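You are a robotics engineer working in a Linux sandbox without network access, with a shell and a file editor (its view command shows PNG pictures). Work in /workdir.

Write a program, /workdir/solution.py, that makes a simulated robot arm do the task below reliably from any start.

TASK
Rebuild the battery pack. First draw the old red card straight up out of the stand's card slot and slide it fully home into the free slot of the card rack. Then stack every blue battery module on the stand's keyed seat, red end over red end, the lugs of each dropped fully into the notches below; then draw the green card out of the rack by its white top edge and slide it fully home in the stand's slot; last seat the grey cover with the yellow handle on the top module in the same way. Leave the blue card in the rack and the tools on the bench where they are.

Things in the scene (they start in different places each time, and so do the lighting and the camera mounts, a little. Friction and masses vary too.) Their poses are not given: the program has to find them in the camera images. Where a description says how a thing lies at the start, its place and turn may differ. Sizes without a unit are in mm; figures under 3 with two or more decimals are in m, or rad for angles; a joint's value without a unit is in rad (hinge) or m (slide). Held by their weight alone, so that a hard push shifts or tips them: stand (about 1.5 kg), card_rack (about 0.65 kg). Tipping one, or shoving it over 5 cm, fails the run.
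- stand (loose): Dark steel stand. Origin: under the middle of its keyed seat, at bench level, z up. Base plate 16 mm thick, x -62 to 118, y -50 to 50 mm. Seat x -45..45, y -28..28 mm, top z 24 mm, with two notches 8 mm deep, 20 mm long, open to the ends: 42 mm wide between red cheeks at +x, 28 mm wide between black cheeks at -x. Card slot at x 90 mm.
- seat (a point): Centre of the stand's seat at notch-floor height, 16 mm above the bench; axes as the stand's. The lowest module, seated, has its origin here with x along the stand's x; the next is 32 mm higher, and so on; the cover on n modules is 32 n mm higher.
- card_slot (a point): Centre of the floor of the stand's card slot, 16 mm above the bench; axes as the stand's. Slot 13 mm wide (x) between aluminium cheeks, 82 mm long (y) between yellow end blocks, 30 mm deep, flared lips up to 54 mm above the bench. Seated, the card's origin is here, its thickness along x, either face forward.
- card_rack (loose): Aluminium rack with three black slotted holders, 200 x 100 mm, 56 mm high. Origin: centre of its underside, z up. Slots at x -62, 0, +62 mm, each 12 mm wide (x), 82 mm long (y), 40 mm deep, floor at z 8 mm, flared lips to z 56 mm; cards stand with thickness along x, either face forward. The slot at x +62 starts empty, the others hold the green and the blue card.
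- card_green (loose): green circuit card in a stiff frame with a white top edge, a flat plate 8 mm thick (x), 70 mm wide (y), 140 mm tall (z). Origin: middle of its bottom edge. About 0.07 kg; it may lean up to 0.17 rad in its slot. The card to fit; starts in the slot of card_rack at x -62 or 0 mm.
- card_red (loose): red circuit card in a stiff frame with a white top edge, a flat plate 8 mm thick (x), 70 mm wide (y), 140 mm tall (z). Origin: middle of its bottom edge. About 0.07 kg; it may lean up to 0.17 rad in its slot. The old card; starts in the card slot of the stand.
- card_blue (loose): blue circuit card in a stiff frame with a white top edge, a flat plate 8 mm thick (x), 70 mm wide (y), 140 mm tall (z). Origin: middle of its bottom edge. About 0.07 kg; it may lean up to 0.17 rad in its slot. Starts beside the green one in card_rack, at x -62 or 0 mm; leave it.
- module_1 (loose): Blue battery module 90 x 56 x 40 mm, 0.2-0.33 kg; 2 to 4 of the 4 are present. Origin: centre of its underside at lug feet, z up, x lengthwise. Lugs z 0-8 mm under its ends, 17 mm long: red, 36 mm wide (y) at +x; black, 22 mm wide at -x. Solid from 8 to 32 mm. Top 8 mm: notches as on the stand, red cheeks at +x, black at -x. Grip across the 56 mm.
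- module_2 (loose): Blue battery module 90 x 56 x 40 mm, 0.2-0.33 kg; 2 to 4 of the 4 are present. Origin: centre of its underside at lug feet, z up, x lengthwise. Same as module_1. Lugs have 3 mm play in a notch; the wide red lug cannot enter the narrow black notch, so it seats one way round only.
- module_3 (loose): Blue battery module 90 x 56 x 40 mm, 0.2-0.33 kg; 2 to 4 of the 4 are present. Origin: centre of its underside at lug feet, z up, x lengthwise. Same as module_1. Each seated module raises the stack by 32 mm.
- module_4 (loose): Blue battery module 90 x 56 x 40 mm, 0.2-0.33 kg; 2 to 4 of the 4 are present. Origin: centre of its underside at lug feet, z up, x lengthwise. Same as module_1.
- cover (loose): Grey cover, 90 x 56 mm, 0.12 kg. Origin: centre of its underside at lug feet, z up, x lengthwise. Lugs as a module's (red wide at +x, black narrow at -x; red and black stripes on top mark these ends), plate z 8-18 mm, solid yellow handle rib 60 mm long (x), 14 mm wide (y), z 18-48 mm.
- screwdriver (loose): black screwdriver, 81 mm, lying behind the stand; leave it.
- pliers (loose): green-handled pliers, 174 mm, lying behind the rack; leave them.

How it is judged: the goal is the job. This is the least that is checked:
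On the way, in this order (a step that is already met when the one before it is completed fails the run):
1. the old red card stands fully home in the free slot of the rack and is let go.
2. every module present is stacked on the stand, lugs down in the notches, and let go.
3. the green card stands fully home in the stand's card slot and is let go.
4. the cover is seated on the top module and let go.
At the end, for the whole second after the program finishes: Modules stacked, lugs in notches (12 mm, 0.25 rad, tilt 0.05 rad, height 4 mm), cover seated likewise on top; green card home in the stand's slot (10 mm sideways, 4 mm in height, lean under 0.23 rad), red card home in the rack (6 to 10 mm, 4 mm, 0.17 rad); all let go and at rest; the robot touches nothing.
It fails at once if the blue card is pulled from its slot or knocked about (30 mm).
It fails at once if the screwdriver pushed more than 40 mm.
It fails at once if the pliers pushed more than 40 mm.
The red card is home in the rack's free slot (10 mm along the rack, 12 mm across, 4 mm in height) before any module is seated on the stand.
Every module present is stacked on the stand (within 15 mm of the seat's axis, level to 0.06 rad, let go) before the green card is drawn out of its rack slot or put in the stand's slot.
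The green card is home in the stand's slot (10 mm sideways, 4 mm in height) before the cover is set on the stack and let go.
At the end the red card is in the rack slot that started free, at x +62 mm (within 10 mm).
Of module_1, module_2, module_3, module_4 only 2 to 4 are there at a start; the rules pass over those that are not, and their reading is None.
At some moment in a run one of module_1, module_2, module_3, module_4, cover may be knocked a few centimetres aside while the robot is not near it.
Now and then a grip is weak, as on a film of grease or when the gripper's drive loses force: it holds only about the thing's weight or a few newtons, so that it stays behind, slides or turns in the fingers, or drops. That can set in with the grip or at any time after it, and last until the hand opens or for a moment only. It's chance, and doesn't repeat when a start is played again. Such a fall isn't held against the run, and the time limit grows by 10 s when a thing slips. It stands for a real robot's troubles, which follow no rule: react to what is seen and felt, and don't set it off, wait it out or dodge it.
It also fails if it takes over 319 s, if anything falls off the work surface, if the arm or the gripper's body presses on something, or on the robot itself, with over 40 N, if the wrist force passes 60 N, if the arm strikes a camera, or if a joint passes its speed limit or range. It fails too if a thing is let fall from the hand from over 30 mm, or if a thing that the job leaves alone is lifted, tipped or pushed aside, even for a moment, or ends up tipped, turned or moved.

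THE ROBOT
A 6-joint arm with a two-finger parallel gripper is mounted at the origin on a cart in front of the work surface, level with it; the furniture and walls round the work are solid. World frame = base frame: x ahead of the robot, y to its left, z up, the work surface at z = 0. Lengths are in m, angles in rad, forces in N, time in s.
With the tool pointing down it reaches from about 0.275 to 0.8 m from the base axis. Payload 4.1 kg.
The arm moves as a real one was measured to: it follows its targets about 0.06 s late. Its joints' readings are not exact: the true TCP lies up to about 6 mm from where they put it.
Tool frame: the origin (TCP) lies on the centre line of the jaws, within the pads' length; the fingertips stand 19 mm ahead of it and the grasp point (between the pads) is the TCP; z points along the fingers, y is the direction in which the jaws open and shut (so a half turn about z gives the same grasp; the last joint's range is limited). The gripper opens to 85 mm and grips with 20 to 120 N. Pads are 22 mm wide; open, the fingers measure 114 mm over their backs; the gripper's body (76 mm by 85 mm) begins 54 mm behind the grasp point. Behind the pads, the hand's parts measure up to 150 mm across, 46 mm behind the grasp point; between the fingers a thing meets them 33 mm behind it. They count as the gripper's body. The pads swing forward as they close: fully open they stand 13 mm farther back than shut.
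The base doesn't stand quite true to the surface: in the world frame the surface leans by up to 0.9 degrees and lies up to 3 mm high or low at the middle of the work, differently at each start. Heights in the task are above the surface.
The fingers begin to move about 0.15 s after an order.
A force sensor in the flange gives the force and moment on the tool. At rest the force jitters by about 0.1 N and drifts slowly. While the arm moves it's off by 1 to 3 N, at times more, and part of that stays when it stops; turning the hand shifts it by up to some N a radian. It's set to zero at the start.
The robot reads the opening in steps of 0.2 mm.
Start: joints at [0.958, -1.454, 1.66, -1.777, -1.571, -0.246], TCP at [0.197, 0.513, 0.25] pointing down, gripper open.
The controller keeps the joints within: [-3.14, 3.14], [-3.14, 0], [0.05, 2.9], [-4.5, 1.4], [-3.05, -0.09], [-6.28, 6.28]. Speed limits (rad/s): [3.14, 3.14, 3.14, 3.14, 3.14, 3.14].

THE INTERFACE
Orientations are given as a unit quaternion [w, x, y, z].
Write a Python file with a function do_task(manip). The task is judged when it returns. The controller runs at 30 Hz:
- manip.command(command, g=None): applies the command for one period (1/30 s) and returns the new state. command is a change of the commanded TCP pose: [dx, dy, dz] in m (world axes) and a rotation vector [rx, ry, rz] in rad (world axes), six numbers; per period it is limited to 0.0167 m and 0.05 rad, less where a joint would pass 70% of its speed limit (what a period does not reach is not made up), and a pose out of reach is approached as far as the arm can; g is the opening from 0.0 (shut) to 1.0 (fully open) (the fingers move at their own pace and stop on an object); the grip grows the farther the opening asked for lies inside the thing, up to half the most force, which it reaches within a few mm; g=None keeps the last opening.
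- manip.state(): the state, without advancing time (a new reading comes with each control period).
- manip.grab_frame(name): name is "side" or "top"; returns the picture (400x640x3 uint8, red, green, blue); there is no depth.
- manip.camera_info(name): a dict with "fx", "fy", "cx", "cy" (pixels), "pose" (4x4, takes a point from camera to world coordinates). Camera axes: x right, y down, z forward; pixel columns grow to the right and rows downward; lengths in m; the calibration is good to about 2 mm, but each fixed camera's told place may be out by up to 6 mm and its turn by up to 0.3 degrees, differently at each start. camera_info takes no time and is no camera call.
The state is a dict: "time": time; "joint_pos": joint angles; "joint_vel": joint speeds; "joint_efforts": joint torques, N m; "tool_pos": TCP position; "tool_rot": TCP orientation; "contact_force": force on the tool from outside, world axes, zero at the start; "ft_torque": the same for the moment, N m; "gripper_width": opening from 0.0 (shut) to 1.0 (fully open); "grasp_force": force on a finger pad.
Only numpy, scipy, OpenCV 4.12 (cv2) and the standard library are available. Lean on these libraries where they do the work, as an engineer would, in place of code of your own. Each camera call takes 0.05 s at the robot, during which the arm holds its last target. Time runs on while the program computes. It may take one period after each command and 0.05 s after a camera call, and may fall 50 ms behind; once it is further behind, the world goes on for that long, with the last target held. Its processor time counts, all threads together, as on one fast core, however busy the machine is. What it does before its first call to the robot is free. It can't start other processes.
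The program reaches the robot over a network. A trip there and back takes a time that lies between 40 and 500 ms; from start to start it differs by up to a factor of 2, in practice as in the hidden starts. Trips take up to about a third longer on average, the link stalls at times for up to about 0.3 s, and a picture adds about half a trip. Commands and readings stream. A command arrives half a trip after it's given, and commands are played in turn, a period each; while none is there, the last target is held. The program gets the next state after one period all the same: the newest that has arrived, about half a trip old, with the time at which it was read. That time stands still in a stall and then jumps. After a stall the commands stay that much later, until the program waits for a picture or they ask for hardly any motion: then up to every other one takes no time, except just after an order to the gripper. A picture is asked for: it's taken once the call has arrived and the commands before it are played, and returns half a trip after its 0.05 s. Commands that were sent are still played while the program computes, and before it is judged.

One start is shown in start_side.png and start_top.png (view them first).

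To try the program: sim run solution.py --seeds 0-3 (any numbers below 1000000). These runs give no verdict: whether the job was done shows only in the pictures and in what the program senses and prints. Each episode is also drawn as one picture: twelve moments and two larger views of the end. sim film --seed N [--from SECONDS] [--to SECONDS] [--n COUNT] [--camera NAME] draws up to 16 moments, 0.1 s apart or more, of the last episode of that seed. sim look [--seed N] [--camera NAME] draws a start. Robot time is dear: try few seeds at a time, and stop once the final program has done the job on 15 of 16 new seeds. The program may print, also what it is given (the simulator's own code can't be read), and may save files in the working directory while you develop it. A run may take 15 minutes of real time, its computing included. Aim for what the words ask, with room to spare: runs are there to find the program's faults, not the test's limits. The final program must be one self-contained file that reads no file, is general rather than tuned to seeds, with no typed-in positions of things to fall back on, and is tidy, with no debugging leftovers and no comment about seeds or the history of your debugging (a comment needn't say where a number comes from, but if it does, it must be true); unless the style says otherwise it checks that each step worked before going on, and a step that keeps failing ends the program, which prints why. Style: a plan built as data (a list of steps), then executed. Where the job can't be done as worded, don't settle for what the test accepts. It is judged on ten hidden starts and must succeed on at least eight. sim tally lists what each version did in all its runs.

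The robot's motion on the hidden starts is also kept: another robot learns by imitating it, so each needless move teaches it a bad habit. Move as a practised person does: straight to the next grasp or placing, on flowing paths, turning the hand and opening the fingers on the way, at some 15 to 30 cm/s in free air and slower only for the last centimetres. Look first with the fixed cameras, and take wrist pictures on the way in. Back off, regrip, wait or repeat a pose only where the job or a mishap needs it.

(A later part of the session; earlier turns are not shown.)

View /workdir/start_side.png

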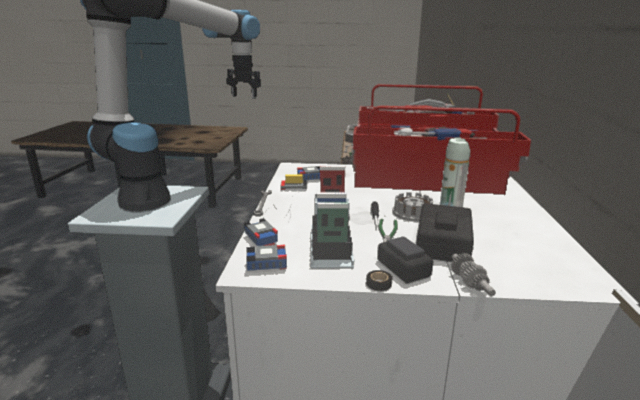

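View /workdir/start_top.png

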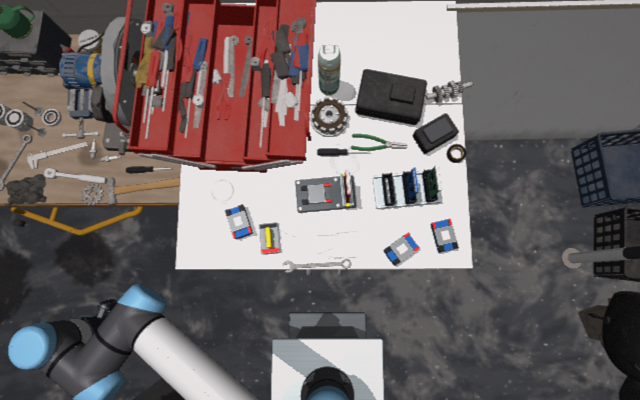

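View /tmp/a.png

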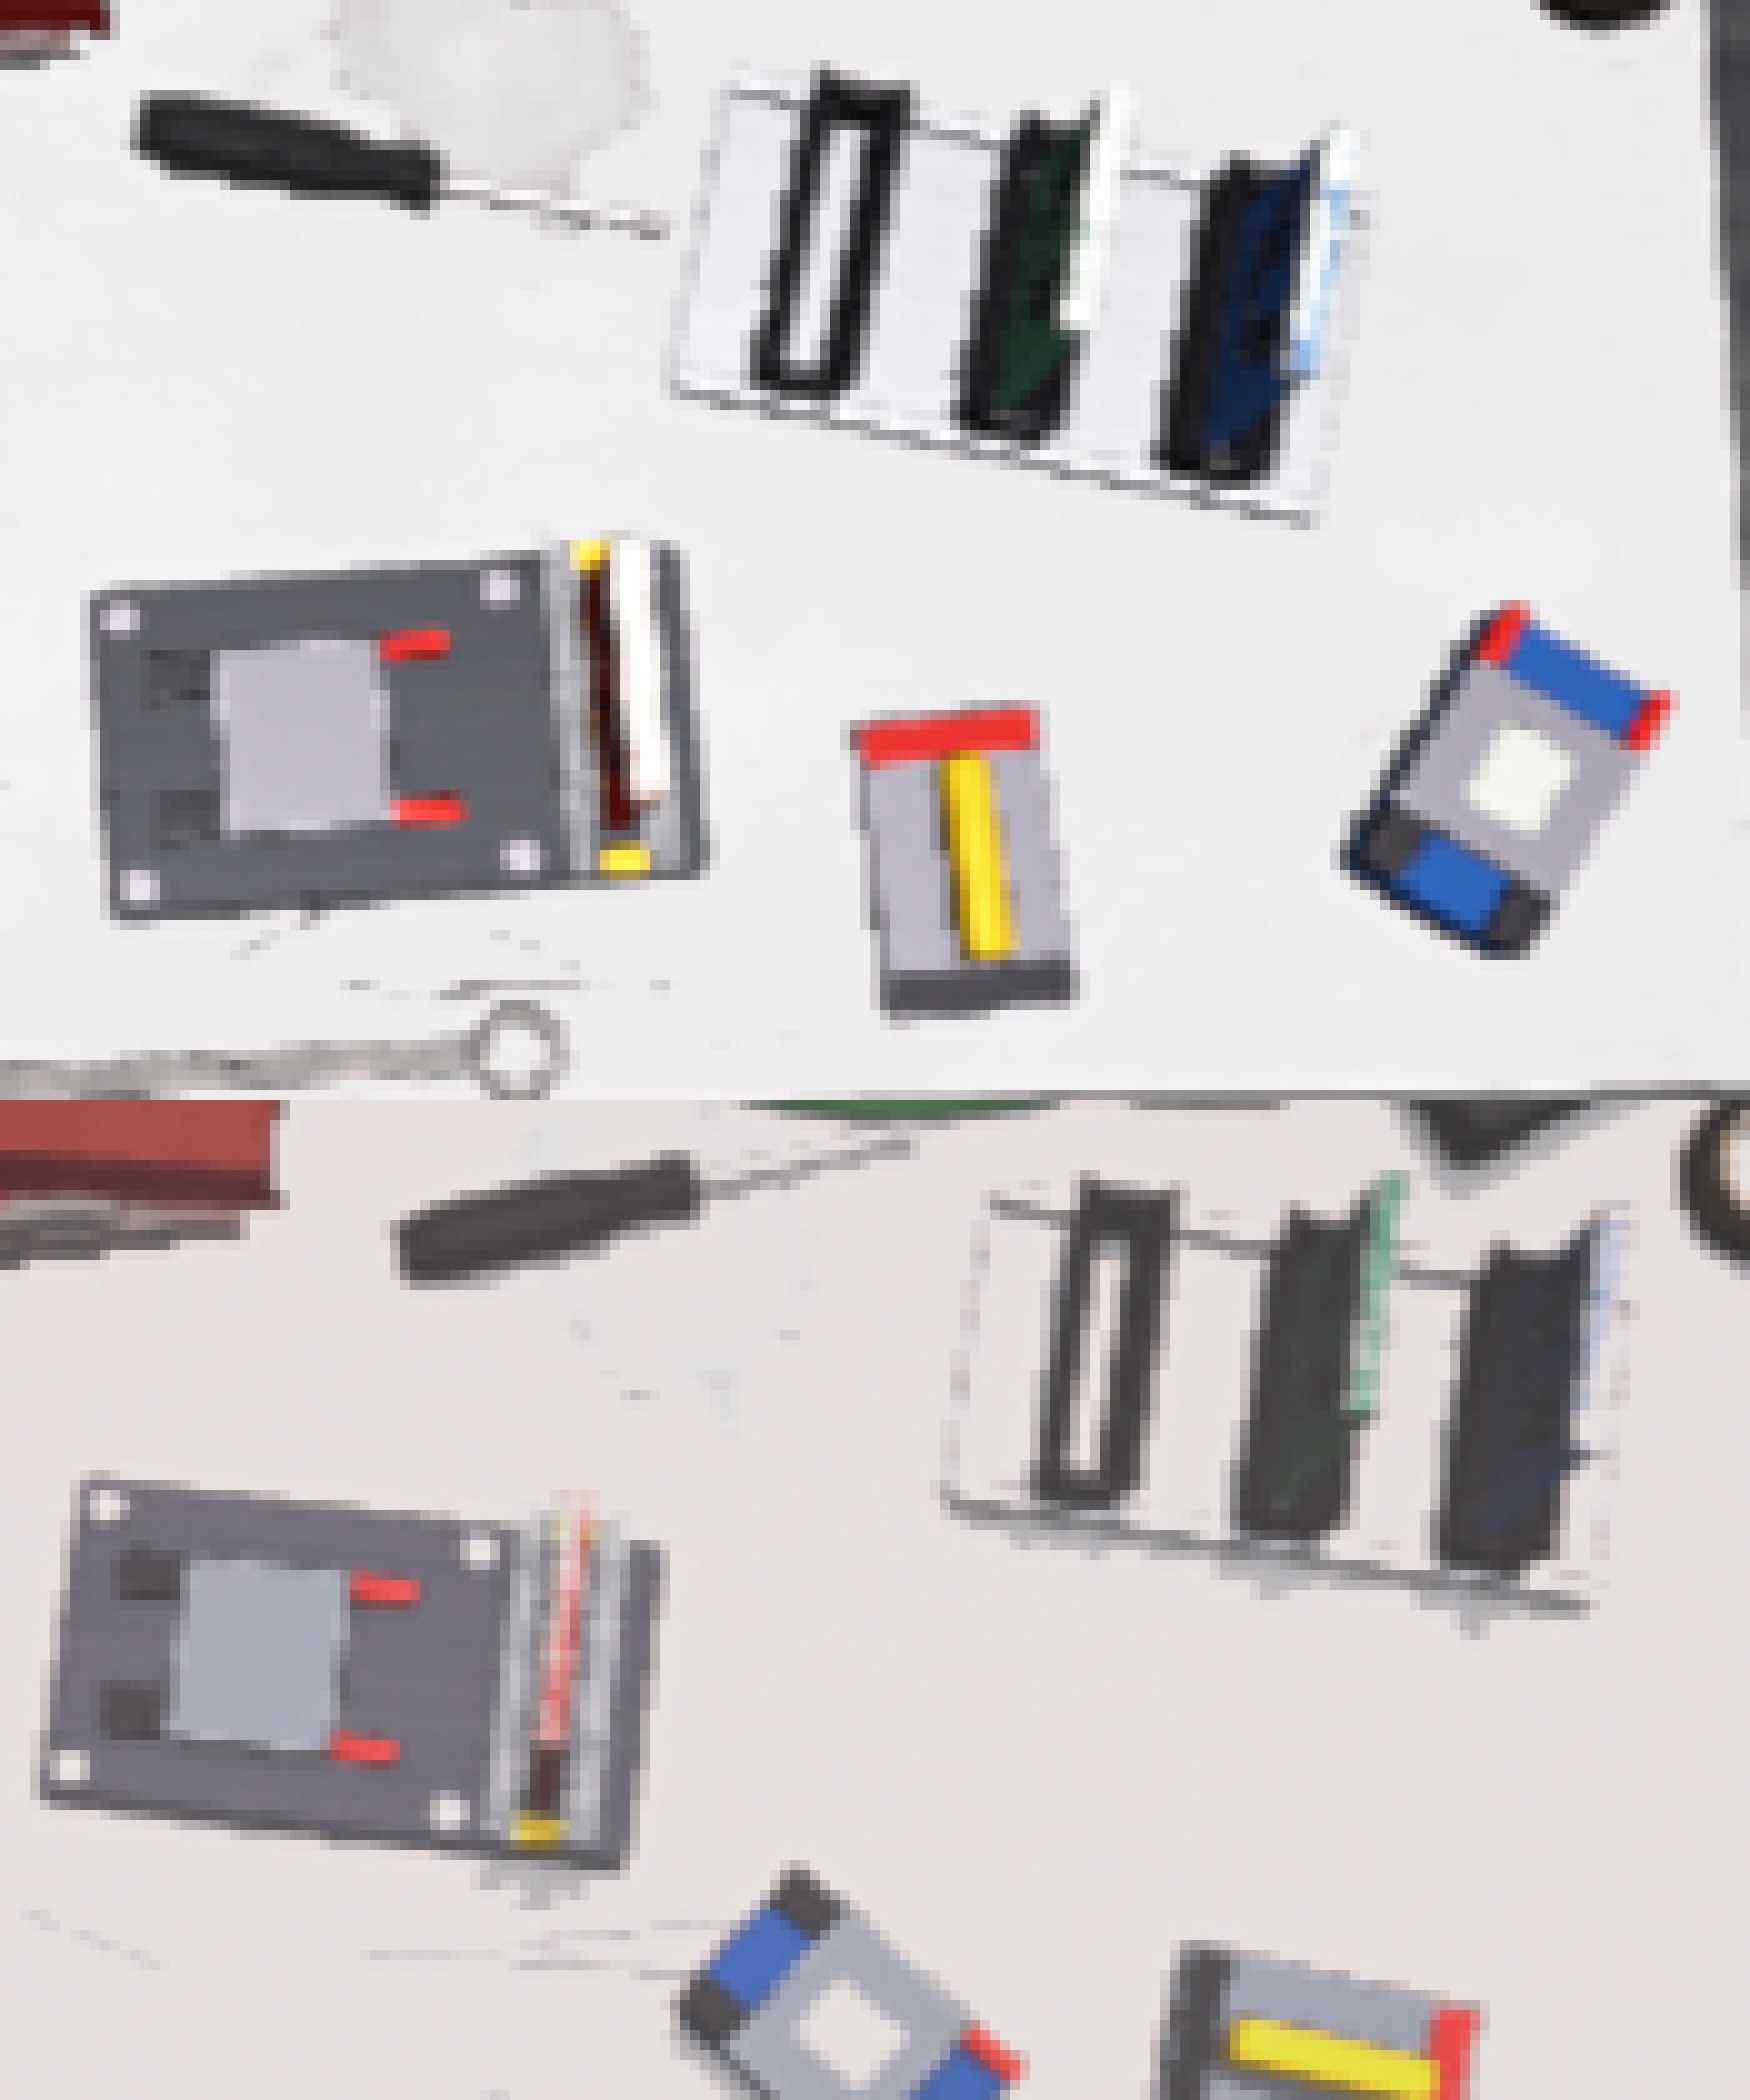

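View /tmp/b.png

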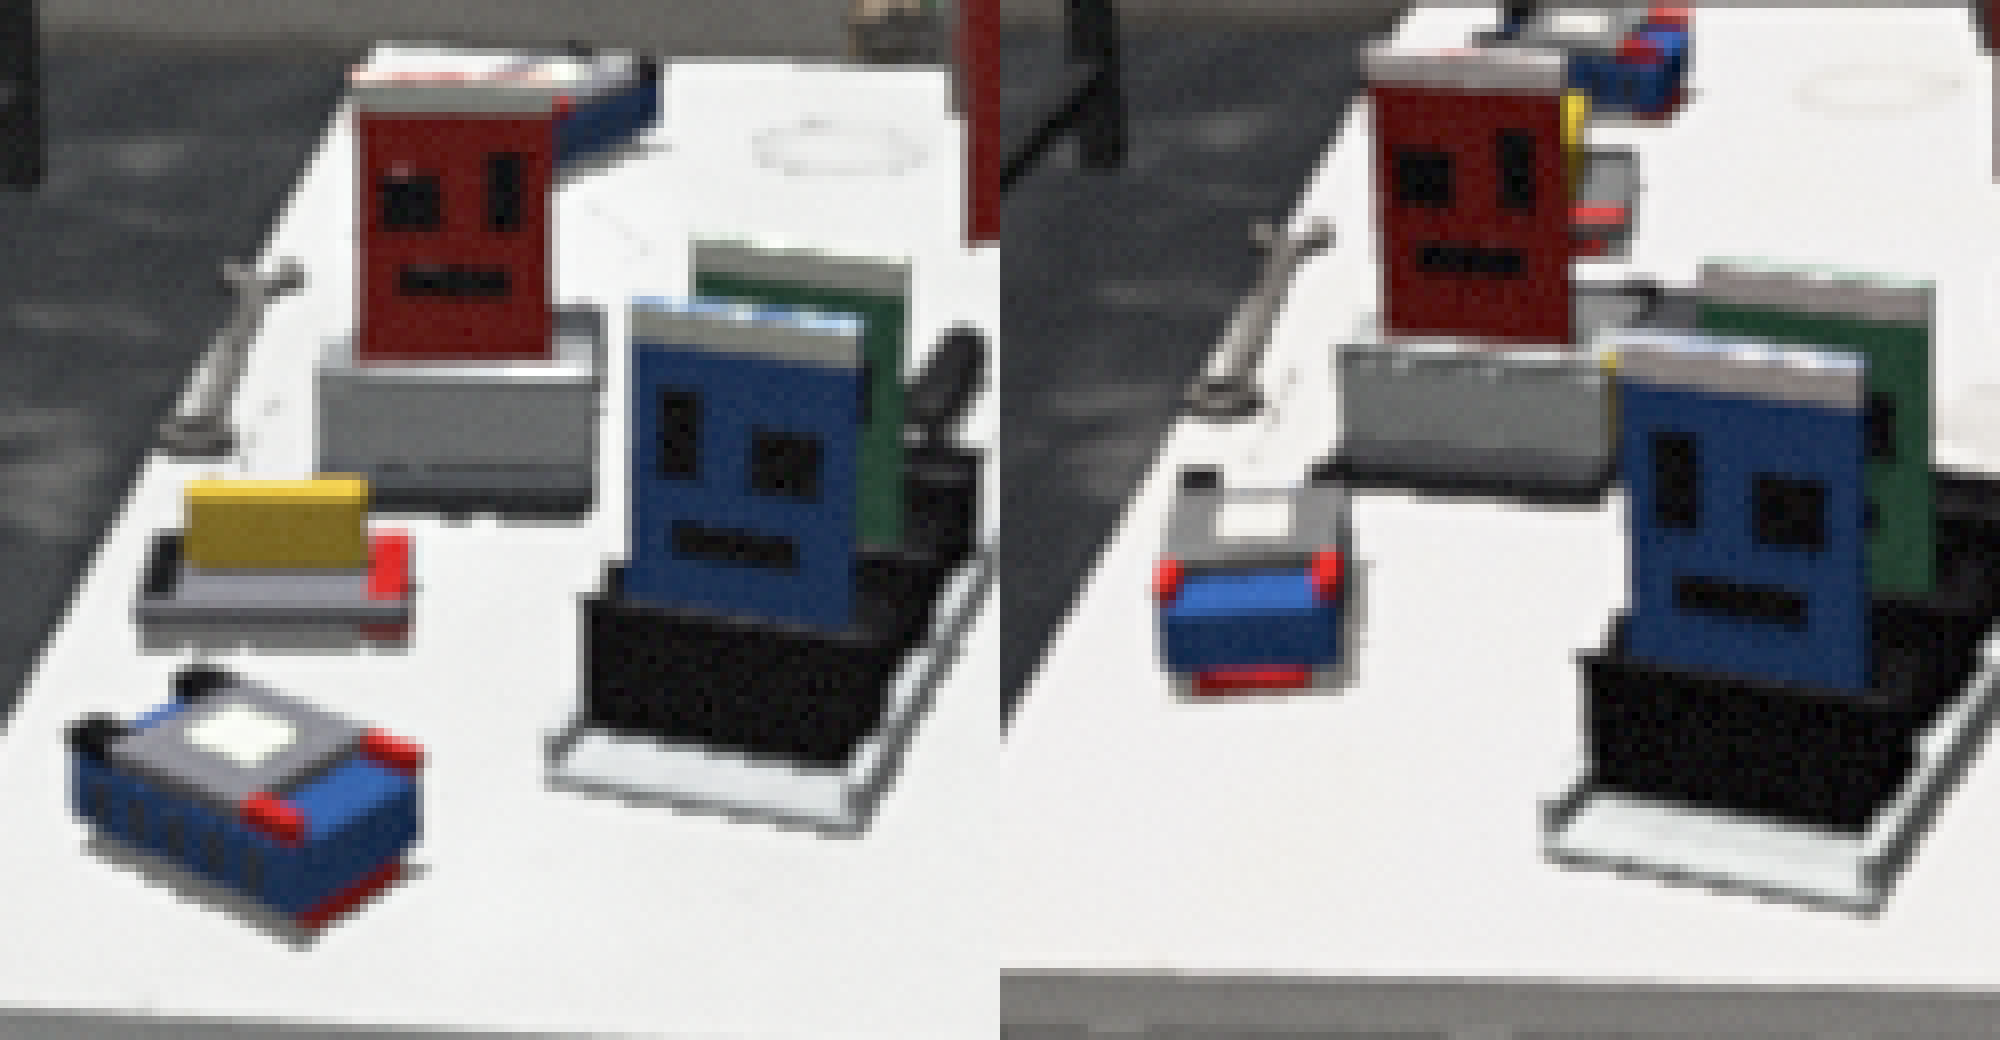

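```bash
cd /workdir; cat > dev/explore.py <<'E'
import numpy as np, cv2, pickle
from scipy.spatial.transform import Rotation as R
def do_task(m):
    log=[]; shots=[]
    s=m.state(); P=s['tool_pos'].copy(); Q=R.from_quat(s['tool_rot'],scalar_first=True)
    def cmd(p,q,g=None,tag=''):
        nonlocal P,Q
        s=m.command(np.r_[p-P,(q*Q.inv()).as_rotvec()],g); P=p.copy();Q=q
        log.append(dict(s,cmd=P.copy(),g=g,tag=tag)); return s
    def down(yaw): return R.from_euler('z',yaw)*R.from_euler('x',np.pi)
    def move(p,yaw,g=None,v=.25):
        p=np.array(p,float);p0=P.copy();q0=Q;rv=(down(yaw)*q0.inv()).as_rotvec()
        T=max(1.6*np.linalg.norm(p-p0)/v,1.6*np.linalg.norm(rv)/1.4,.4);n=int(T*30)+1
        for i in range(1,n+1):
            u=i/n;u=u*u*(3-2*u); cmd(p0+u*(p-p0),R.from_rotvec(u*rv)*q0,g,'move')
    def hold(n,g=None,tag='hold'):
        for i in range(n): s=cmd(P,Q,g,tag)
        return s
    def shot():
        hold(8)
        a=m.grab_frame('top');b=m.grab_frame('side');shots.append((a,b,m.state()))
    shot()
    move([.47,.12,.22],0.3,.5); shot()
    move([.47,-.09,.19],0.,.5); shot()
    move([.57,-.17,.23],0.,.1); shot()
    move([.45,-.35,.20],0.5,1.); move([.45,-.35,.09],.5,1.); shot()
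    move([.45,-.35,.22],0.5,1.);move([.47,0,.22],1.57,.66);move([.47,0,.09],1.57); shot()
    move([.47,.25,.09],1.,1.); shot()
    hold(30,0.,'close')
    move([.45,.13,.06],1.); move([.45,.13,.034],1.); s=hold(10); f0=s['contact_force']
    for i in range(200):
        s=cmd(P-[0,0,.005/30],Q,None,'touch')
        if s['contact_force'][2]-f0[2]>6: break
    hold(20,None,'pressed')
    move(P+[0,0,.04],1.); hold(30,1.,'open')
    pickle.dump(dict(log=log,shots=shots,top=m.camera_info('top'),side=m.camera_info('side')),open('/workdir/data/explore.pkl','wb'))
E
sim run dev/explore.py --seeds 3; python3 - <<'E'
import pickle,cv2,numpy as np
d=pickle.load(open('/workdir/data/explore.pkl','rb'))
S=d['shots']
cv2.imwrite('/tmp/a.png',np.vstack([np.hstack([cv2.resize(s[0][60:330,150:510,::-1],None,fx=1.8,fy=1.8,interpolation=cv2.INTER_CUBIC) for s in S[1+3*k:4+3*k]]) for k in range(2)]))
cv2.imwrite('/tmp/b.png',np.vstack([np.hstack([cv2.resize(s[1][20:290,170:410,::-1],None,fx=2.7,fy=2.7,interpolation=cv2.INTER_CUBIC) for s in S[1+3*k:4+3*k]]) for k in range(2)]))
np.set_printoptions(precision=4,suppress=True,linewidth=200)
L=d['log']
for i,l in enumerate(L):
    if l['tag'] in('close','open','pressed') or (l['tag']=='touch' and L[i+12]['tag']!='touch') or (i<100 and i%3==0): print(l['tag'],round(l['time'],3),l['cmd'],(l['tool_pos']-l['cmd'])*1e3,l['contact_force'].round(2),l['ft_torque'].round(3),round(l['gripper_width']*85,1),round(l['grasp_force'],1))
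E
```

View /tmp/a.png

View /tmp/b.png

```text
seed 3: ran (27.57 s)
  peaks (forces smoothed over 0.04 s; joint_speed as a share of its limit): {'wrist_N': 32.17, 'joint_speed': 0.32}
seed 3 drawn, picture: /workdir/pics/film_19_3.png
1 run
hold 0.0 [0.1972 0.5134 0.2503] [0. 0. 0.] [0. 0. 0.] [-0.012  0.002  0.009] 85.0 0.0
hold 0.092 [0.1972 0.5134 0.2503] [ 0.0223 -0.0118  0.0094] [ 0.11 -0.23  0.03] [-0.015 -0.018  0.003] 85.0 0.0
hold 0.192 [0.1972 0.5134 0.2503] [-0.003  -0.0042  0.0116] [ 0.33  0.03 -0.05] [ 0.013 -0.012 -0.006] 85.0 0.0
move 0.65 [0.1976 0.5129 0.2503] [-0.3359  0.5203  0.049 ] [-0.2   0.03 -0.12] [-0.003  0.009 -0.006] 85.0 0.0
move 0.758 [0.1995 0.5101 0.25  ] [-2.1272  3.0968  0.2476] [-0.21  0.21 -0.23] [0.032 0.013 0.001] 85.0 0.0
move 0.85 [0.2029 0.5052 0.2497] [-4.7101  6.8075  0.515 ] [-0.41  0.86 -0.54] [0.044 0.039 0.003] 83.6 0.0
move 0.958 [0.2078 0.4982 0.2491] [-6.9292  9.9404  0.721 ] [-0.25  0.55 -0.42] [0.037 0.043 0.01 ] 69.4 0.0
move 1.058 [0.2139 0.4893 0.2484] [-8.9951 12.959   0.9915] [-0.16  0.66 -1.15] [ 0.026  0.038 -0.005] 55.2 0.0
move 1.15 [0.2212 0.4788 0.2476] [-11.4089  16.4395   1.2491] [-0.56  0.5  -0.56] [0.022 0.026 0.   ] 43.0 0.0
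move 1.258 [0.2296 0.4667 0.2467] [-12.6187  18.1913   1.4142] [-0.32 -0.33 -0.49] [ 0.022  0.042 -0.009] 42.5 0.0
move 1.358 [0.239  0.4531 0.2457] [-14.167   20.4591   1.56  ] [-0.43 -0.63  0.44] [ 0.023  0.026 -0.007] 42.5 0.0
move 1.458 [0.2493 0.4384 0.2445] [-15.5739  22.4544   1.7477] [ 0.64 -0.11 -0.25] [ 0.007  0.025 -0.01 ] 42.5 0.0
move 1.55 [0.2602 0.4225 0.2433] [-17.6192  25.4359   1.961 ] [ 0.17 -0.99 -0.53] [0.019 0.009 0.024] 42.5 0.0
move 1.65 [0.2719 0.4057 0.242 ] [-18.718   27.0478   2.0899] [-0.93  0.08  0.12] [ 0.011  0.007 -0.006] 42.5 0.0
move 1.742 [0.284  0.3882 0.2407] [-20.6122  29.7667   2.3101] [ 0.96 -1.32  0.49] [-0.008  0.01  -0.003] 42.5 0.0
move 1.858 [0.2966 0.37   0.2393] [-19.386   28.0177   2.1856] [ 0.01 -1.16 -0.1 ] [ 0.009  0.017 -0.001] 42.5 0.0
move 1.95 [0.3095 0.3514 0.2378] [-20.9701  30.2981   2.3409] [ 0.6  -1.85 -0.2 ] [0.014 0.011 0.013] 42.5 0.0
move 2.058 [0.3226 0.3326 0.2364] [-20.2924  29.3189   2.269 ] [-1.03  0.13  0.03] [ 0.001  0.016 -0.011] 42.5 0.0
move 2.158 [0.3358 0.3135 0.2349] [-20.4511  29.593    2.3187] [-0.53 -0.41 -0.36] [-0.03  -0.007 -0.01 ] 42.5 0.0
move 2.25 [0.349  0.2945 0.2334] [-21.5895  31.1974   2.4322] [ 0.7  -0.27  0.02] [ 0.009 -0.02   0.002] 42.5 0.0
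move 2.35 [0.362  0.2757 0.232 ] [-21.459   30.9944   2.3818] [ 0.69  0.38 -0.36] [ 0.006  0.008 -0.015] 42.5 0.0
move 2.458 [0.3748 0.2573 0.2306] [-20.0273  28.9439   2.2487] [-0.46 -0.65  0.86] [-0.018  0.01  -0.005] 42.5 0.0
move 2.542 [0.3873 0.2393 0.2292] [-21.6599  31.3255   2.4526] [-0.4  -1.03  0.18] [-0.004  0.007 -0.018] 42.5 0.0
move 2.642 [0.3993 0.222  0.2279] [-20.9607  30.2984   2.3466] [ 1.78  0.29 -1.73] [-0.022  0.004  0.003] 42.5 0.0
move 2.758 [0.4107 0.2055 0.2266] [-18.0241  26.0783   2.0304] [ 0.62 -0.55  0.29] [-0.023 -0.01   0.01 ] 42.5 0.0
move 2.85 [0.4215 0.19   0.2254] [-17.9998  26.0066   1.9662] [ 1.09 -0.99 -0.26] [-0.006 -0.006 -0.005] 42.5 0.0
move 2.958 [0.4314 0.1756 0.2243] [-15.8484  22.9037   1.752 ] [ 0.78 -1.3  -0.83] [-0.045 -0.004 -0.003] 42.5 0.0
move 3.058 [0.4405 0.1626 0.2233] [-14.5036  20.9581   1.6423] [-0.34 -1.65 -0.56] [-0.037 -0.019 -0.014] 42.5 0.0
move 3.158 [0.4486 0.1509 0.2224] [-12.9832  18.7778   1.4619] [-0.31 -0.75 -0.93] [-0.04  -0.011 -0.014] 42.5 0.0
move 3.25 [0.4555 0.1409 0.2216] [-11.9886  17.3158   1.3435] [ 0.66 -1.63 -0.96] [-0.045 -0.003 -0.006] 42.5 0.0
move 3.358 [0.4612 0.1327 0.221 ] [-9.4339 13.6074  1.0502] [ 0.39 -2.11 -0.81] [-0.038 -0.027 -0.007] 42.5 0.0
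move 3.442 [0.4656 0.1264 0.2205] [-8.395  12.1194  0.9286] [-0.48 -1.17 -0.06] [-0.037 -0.014 -0.012] 42.5 0.0
move 3.558 [0.4685 0.1221 0.2202] [-5.2339  7.5182  0.5374] [-0.09 -0.84 -0.09] [-0.044 -0.028 -0.001] 42.5 0.0
move 3.658 [0.4699 0.1201 0.22  ] [-2.8421  4.0792  0.333 ] [ 0.38 -1.51 -0.25] [-0.063 -0.039 -0.012] 42.5 0.0
close 17.683 [0.47 0.25 0.09] [ 0.0268 -0.0236  0.0231] [ 0.27 -0.28 -0.02] [-0.017 -0.001 -0.008] 85.0 0.0
close 17.717 [0.47 0.25 0.09] [0.0033 0.0025 0.002 ] [-0.01 -0.23 -0.22] [ 0.002  0.018 -0.007] 85.0 0.0
close 17.758 [0.47 0.25 0.09] [ 0.0138 -0.0203  0.0143] [ 0.49 -0.17 -0.26] [-0.003 -0.008 -0.02 ] 85.0 0.0
close 17.792 [0.47 0.25 0.09] [ 0.0143 -0.0107 -0.0078] [ 0.25 -0.13 -0.26] [ 0.006 -0.018  0.003] 85.0 0.0
close 17.825 [0.47 0.25 0.09] [-0.008  -0.0319 -0.0278] [ 0.28 -0.2  -0.5 ] [-0.01  -0.012  0.016] 85.0 0.0
close 17.842 [0.47 0.25 0.09] [ 0.0145 -0.0074  0.0108] [ 0.4  -0.29 -0.18] [ 0.002  0.003 -0.01 ] 85.0 0.0
close 17.892 [0.47 0.25 0.09] [-0.0097 -0.0163 -0.0164] [ 0.32 -0.47 -0.15] [-0.004  0.018  0.001] 85.0 0.0
close 17.917 [0.47 0.25 0.09] [0.0003 0.0145 0.0171] [ 0.45 -0.16 -0.37] [-0.018 -0.009 -0.002] 82.6 0.0
close 17.942 [0.47 0.25 0.09] [ 0.0043 -0.0353 -0.0128] [ 0.33 -0.29 -0.19] [ 0.013 -0.023  0.001] 79.5 0.0
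close 17.992 [0.47 0.25 0.09] [0.0142 0.002  0.0084] [ 0.22 -0.22 -0.25] [ 0.004  0.003 -0.008] 72.8 0.0
close 18.025 [0.47 0.25 0.09] [ 0.0099 -0.0023  0.0119] [ 0.46 -0.32 -0.24] [-0.003  0.014  0.011] 68.3 0.0
close 18.058 [0.47 0.25 0.09] [0.023  0.0041 0.0267] [ 0.17 -0.32 -0.24] [ 0.013  0.013 -0.016] 63.6 0.0
close 18.092 [0.47 0.25 0.09] [0.0073 0.0003 0.0145] [ 0.42 -0.21 -0.1 ] [ 0.008 -0.004 -0.015] 58.7 0.0
close 18.117 [0.47 0.25 0.09] [0.0101 0.0105 0.012 ] [ 0.09 -0.42 -0.16] [ 0.002 -0.001 -0.018] 55.2 0.0
close 18.15 [0.47 0.25 0.09] [ 0.0201 -0.003   0.0243] [ 0.32 -0.34  0.02] [-0.014  0.013  0.008] 50.1 0.0
close 18.192 [0.47 0.25 0.09] [ 0.0229 -0.0118  0.0181] [ 0.4  -0.35 -0.25] [ 0.007  0.011 -0.003] 43.8 0.0
close 18.225 [0.47 0.25 0.09] [ 0.0084 -0.0088 -0.0178] [ 0.49 -0.24 -0.02] [ 0.002 -0.    -0.008] 38.6 0.0
close 18.258 [0.47 0.25 0.09] [ 0.0067 -0.0062  0.0046] [ 0.27 -0.25 -0.23] [-0.007 -0.006  0.003] 33.4 0.0
close 18.292 [0.47 0.25 0.09] [ 0.0079 -0.0123  0.007 ] [ 0.4  -0.08 -0.17] [-0.015 -0.007 -0.006] 28.1 0.0
close 18.317 [0.47 0.25 0.09] [-0.0069 -0.0094 -0.0264] [ 0.36 -0.29 -0.23] [-0.001  0.014  0.003] 24.2 0.0
close 18.358 [0.47 0.25 0.09] [ 0.0163 -0.0229 -0.0004] [ 0.34 -0.05 -0.21] [-0.004  0.003 -0.   ] 17.5 0.0
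close 18.392 [0.47 0.25 0.09] [ 0.0058 -0.0096 -0.0078] [ 0.36 -0.53 -0.22] [ 0.008 -0.008  0.003] 12.2 0.0
close 18.425 [0.47 0.25 0.09] [0.0194 0.0095 0.0195] [ 0.29 -0.38 -0.14] [-0.027  0.002 -0.004] 7.1 0.0
close 18.458 [0.47 0.25 0.09] [ 0.0039 -0.0133 -0.0128] [ 0.35 -0.2  -0.26] [-0.01  -0.001  0.016] 2.1 0.0
close 18.492 [0.47 0.25 0.09] [0.0115 0.0109 0.0269] [ 0.38 -0.55 -0.15] [ 0.003 -0.011 -0.007] 0.2 0.0
close 18.517 [0.47 0.25 0.09] [ 0.0113 -0.0115 -0.0092] [ 0.22 -0.43 -0.03] [0.012 0.003 0.003] 0.0 0.0
close 18.558 [0.47 0.25 0.09] [ 0.0049 -0.0129 -0.008 ] [ 0.29 -0.22 -0.3 ] [-0.006 -0.01   0.   ] 0.0 0.0
close 18.592 [0.47 0.25 0.09] [ 0.0043  0.0027 -0.0066] [ 0.36 -0.34 -0.12] [0.013 0.006 0.007] 0.0 0.0
close 18.625 [0.47 0.25 0.09] [-0.0008 -0.0143  0.0008] [ 0.36 -0.32 -0.19] [-0.     0.    -0.002] 0.0 0.0
close 18.658 [0.47 0.25 0.09] [ 0.0068 -0.0029 -0.0028] [ 0.36 -0.36 -0.26] [ 0.     0.005 -0.005] 0.0 0.0
touch 23.692 [0.45   0.13   0.0168] [ 0.0209 -0.0081  0.7826] [ 0.15 -0.34 -0.17] [ 0.008  0.001 -0.014] 0.0 0.0
touch 23.725 [0.45   0.13   0.0167] [ 0.0271 -0.0227  0.7915] [ 0.31 -0.1  -0.17] [-0.009  0.011 -0.008] 0.0 0.0
touch 23.758 [0.45   0.13   0.0165] [-0.0013 -0.0086  0.7827] [ 0.33 -0.   -0.22] [-0.008 -0.007 -0.017] 0.0 0.0
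touch 23.792 [0.45   0.13   0.0163] [0.0265 0.0003 0.7977] [ 0.08 -0.05 -0.22] [ 0.009 -0.005 -0.003] 0.0 0.0
touch 23.825 [0.45   0.13   0.0162] [-0.0144 -0.0031  0.7709] [ 0.24 -0.12  0.07] [-0.008  0.014 -0.001] 0.0 0.0
touch 23.858 [0.45  0.13  0.016] [ 0.0077 -0.0171  0.7841] [ 0.22  0.17 -0.17] [-0.006  0.011 -0.006] 0.0 0.0
touch 23.883 [0.45   0.13   0.0158] [ 0.0403 -0.0167  0.8506] [0.08 0.01 0.05] [0.012 0.004 0.008] 0.0 0.0
touch 23.925 [0.45   0.13   0.0157] [ 0.0183 -0.0142  0.7844] [-0.06  0.2   0.12] [0.004 0.002 0.004] 0.0 0.0
touch 23.958 [0.45   0.13   0.0155] [ 0.0143 -0.0134  0.7804] [ 0.07 -0.19  0.05] [ 0.003 -0.015  0.004] 0.0 0.0
touch 23.992 [0.45   0.13   0.0153] [-0.0159 -0.0024  0.7682] [ 0.02 -0.22  0.13] [ 0.02  -0.012 -0.016] 0.0 0.0
touch 24.017 [0.45   0.13   0.0152] [ 0.0051 -0.0309  0.8149] [ 0.09 -0.14  1.59] [-0.015  0.04  -0.012] 0.0 0.9
touch 24.058 [0.45  0.13  0.015] [ 0.0742 -0.0276  0.8748] [-4.62 -0.69 10.33] [-0.126  1.258  0.001] -0.0 5.3
pressed 24.083 [0.45  0.13  0.015] [ 0.0776 -0.0298  0.844 ] [-6.49 -0.81 14.54] [-0.168  1.819 -0.012] -0.0 7.3
pressed 24.108 [0.45  0.13  0.015] [ 0.0926 -0.0222  0.8108] [-8.67 -1.24 18.3 ] [-0.241  2.351  0.004] -0.0 9.2
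pressed 24.158 [0.45  0.13  0.015] [ 0.1273 -0.053   0.7486] [-12.53  -1.83  25.49] [-0.344  3.423 -0.002] -0.0 13.0
pressed 24.192 [0.45  0.13  0.015] [ 0.1299 -0.0437  0.7119] [-14.86  -1.8   30.21] [-0.418  4.041 -0.002] -0.0 15.2
pressed 24.208 [0.45  0.13  0.015] [ 0.15   -0.0338  0.7311] [-15.16  -1.86  30.48] [-0.413  4.126 -0.019] -0.0 15.3
pressed 24.242 [0.45  0.13  0.015] [ 0.1441 -0.0284  0.7342] [-14.79  -1.77  29.21] [-0.421  3.989 -0.004] -0.0 14.7
pressed 24.275 [0.45  0.13  0.015] [ 0.1351 -0.0497  0.7404] [-14.53  -1.83  28.01] [-0.42   3.889  0.027] -0.0 14.2
pressed 24.325 [0.45  0.13  0.015] [ 0.1444 -0.0575  0.7428] [-14.26  -1.87  27.69] [-0.414  3.819  0.   ] -0.0 14.0
pressed 24.358 [0.45  0.13  0.015] [ 0.1363 -0.0467  0.744 ] [-14.26  -1.94  27.45] [-0.406  3.812  0.005] -0.0 13.9
pressed 24.392 [0.45  0.13  0.015] [ 0.139  -0.026   0.7567] [-13.96  -1.72  27.47] [-0.41   3.815  0.016] -0.0 13.9
pressed 24.425 [0.45  0.13  0.015] [ 0.1501 -0.0369  0.7566] [-14.3   -1.9   27.59] [-0.424  3.811  0.   ] -0.0 13.9
pressed 24.458 [0.45  0.13  0.015] [ 0.1517 -0.0292  0.7709] [-14.18  -1.65  27.52] [-0.406  3.799 -0.019] -0.0 13.9
pressed 24.492 [0.45  0.13  0.015] [ 0.1319 -0.0337  0.7417] [-14.27  -1.81  27.7 ] [-0.41   3.815 -0.005] -0.0 13.9
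pressed 24.525 [0.45  0.13  0.015] [ 0.1437 -0.0315  0.75  ] [-14.13  -1.92  27.55] [-0.412  3.8   -0.018] -0.0 13.9
pressed 24.558 [0.45  0.13  0.015] [ 0.1484 -0.0299  0.7577] [-14.05  -1.72  27.59] [-0.406  3.801 -0.007] -0.0 13.9
pressed 24.592 [0.45  0.13  0.015] [ 0.1486 -0.0315  0.7488] [-14.11  -1.97  27.64] [-0.408  3.817  0.006] -0.0 13.9
pressed 24.625 [0.45  0.13  0.015] [ 0.123  -0.0165  0.7435] [-14.12  -1.88  27.45] [-0.426  3.794  0.021] -0.0 13.9
pressed 24.658 [0.45  0.13  0.015] [ 0.1375 -0.0436  0.7476] [-14.4   -1.68  27.62] [-0.423  3.801  0.001] -0.0 13.9
pressed 24.692 [0.45  0.13  0.015] [ 0.1604 -0.0492  0.7637] [-14.17  -1.71  27.52] [-0.423  3.807  0.01 ] -0.0 13.9
pressed 24.708 [0.45  0.13  0.015] [ 0.1405 -0.0329  0.7501] [-14.09  -1.84  27.57] [-0.409  3.805  0.004] -0.0 13.9
open 25.175 [0.45  0.13  0.055] [ 0.0739 -0.007  -9.871 ] [ 0.62  0.09 -0.17] [ 0.01  -0.001 -0.011] 0.0 0.0
open 25.225 [0.45  0.13  0.055] [ 0.1846  0.0005 -4.4882] [ 0.64 -0.11 -0.12] [-0.015  0.015  0.019] 0.0 0.0
open 25.258 [0.45  0.13  0.055] [ 0.2376  0.0169 -1.9322] [ 0.58 -0.86  0.41] [-0.014  0.005  0.002] 0.0 0.0
open 25.292 [0.45  0.13  0.055] [ 0.3052  0.024  -0.3589] [ 0.8  -0.01  0.74] [-0.008 -0.001 -0.015] 0.0 0.0
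open 25.317 [0.45  0.13  0.055] [0.3151 0.0216 0.165 ] [ 0.26 -0.52  0.39] [-0.015 -0.012 -0.01 ] 0.0 0.0
open 25.358 [0.45  0.13  0.055] [0.2087 0.0157 0.2972] [ 0.52 -0.54 -0.37] [-0.018  0.001 -0.012] 0.0 0.0
open 25.392 [0.45  0.13  0.055] [ 0.1251 -0.0128  0.2257] [ 0.25 -0.35 -0.54] [-0.011  0.007 -0.009] 0.0 0.0
open 25.425 [0.45  0.13  0.055] [0.0979 0.0128 0.1639] [ 0.04 -0.38 -0.44] [-0.009 -0.    -0.01 ] 0.5 0.0
open 25.45 [0.45  0.13  0.055] [ 0.0545 -0.0115  0.1018] [ 0.21 -0.37 -0.41] [ 0.004 -0.007 -0.007] 3.6 0.0
open 25.492 [0.45  0.13  0.055] [ 0.018  -0.0196  0.0458] [ 0.31 -0.49 -0.57] [-0.007  0.004 -0.017] 9.6 0.0
open 25.517 [0.45  0.13  0.055] [0.0091 0.0105 0.0286] [ 0.25 -0.46 -0.47] [-0.024 -0.007 -0.002] 13.3 0.0
open 25.55 [0.45  0.13  0.055] [ 0.0132 -0.0088  0.0159] [ 0.18 -0.36 -0.42] [ 0.005 -0.002 -0.009] 18.2 0.0
open 25.575 [0.45  0.13  0.055] [-0.0132 -0.0085 -0.0056] [ 0.02 -0.39 -0.56] [-0.006  0.015 -0.012] 21.9 0.0
open 25.625 [0.45  0.13  0.055] [-0.006  -0.0255 -0.0012] [ 0.07 -0.46 -0.3 ] [ 0.006  0.015 -0.012] 29.4 0.0
open 25.658 [0.45  0.13  0.055] [-0.0122 -0.0216  0.0005] [ 0.3  -0.21 -0.32] [-0.038 -0.005 -0.017] 34.4 0.0
open 25.675 [0.45  0.13  0.055] [ 0.0133 -0.0195  0.0007] [ 0.34 -0.43 -0.4 ] [-0.01   0.013  0.003] 36.8 0.0
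open 25.725 [0.45  0.13  0.055] [0.0103 0.0082 0.0041] [ 0.06 -0.41 -0.58] [-0.005  0.006 -0.013] 44.3 0.0
open 25.75 [0.45  0.13  0.055] [ 0.005  -0.0141 -0.0144] [ 0.26 -0.31 -0.58] [-0.019  0.004 -0.028] 48.0 0.0
open 25.775 [0.45  0.13  0.055] [ 0.01   -0.0134  0.0113] [ 0.28 -0.33 -0.36] [-0.005  0.004 -0.012] 51.6 0.0
open 25.808 [0.45  0.13  0.055] [ 0.0065 -0.0056 -0.0132] [ 0.27 -0.33 -0.52] [-0.011  0.008 -0.008] 56.6 0.0
open 25.858 [0.45  0.13  0.055] [-0.0125 -0.0109 -0.0004] [ 0.32 -0.47 -0.56] [ 0.002  0.01  -0.004] 63.8 0.0
open 25.892 [0.45  0.13  0.055] [ 0.0247 -0.0189  0.0109] [ 0.1  -0.25 -0.53] [-0.005  0.001 -0.012] 68.5 0.0
open 25.917 [0.45  0.13  0.055] [ 0.0099 -0.0003  0.02  ] [ 0.21 -0.25 -0.48] [-0.012  0.011 -0.015] 71.9 0.0
open 25.95 [0.45  0.13  0.055] [ 0.0162 -0.0172  0.0234] [ 0.25 -0.2  -0.6 ] [-0.02   0.016  0.002] 76.4 0.0
open 25.992 [0.45  0.13  0.055] [ 0.0338 -0.0197  0.022 ] [ 0.19 -0.22 -0.63] [-0.012  0.007  0.01 ] 81.8 0.0
open 26.025 [0.45  0.13  0.055] [ 0.0092 -0.0057  0.0199] [ 0.37 -0.37 -0.53] [-0.013  0.022  0.007] 84.7 0.0
open 26.058 [0.45  0.13  0.055] [ 0.0183 -0.0081  0.0075] [ 0.32 -0.68 -0.81] [-0.008 -0.004  0.001] 85.0 0.0
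open 26.092 [0.45  0.13  0.055] [-0.0107 -0.0032 -0.0012] [ 0.12 -0.26 -0.69] [-0.003 -0.007 -0.006] 85.0 0.0
open 26.125 [0.45  0.13  0.055] [ 0.0083 -0.0033  0.0125] [ 0.13 -0.43 -0.44] [-0.017  0.031 -0.011] 85.0 0.0
open 26.142 [0.45  0.13  0.055] [-0.0107 -0.0093 -0.0012] [ 0.08 -0.51 -0.7 ] [ 0.024 -0.009 -0.014] 85.0 0.0
```

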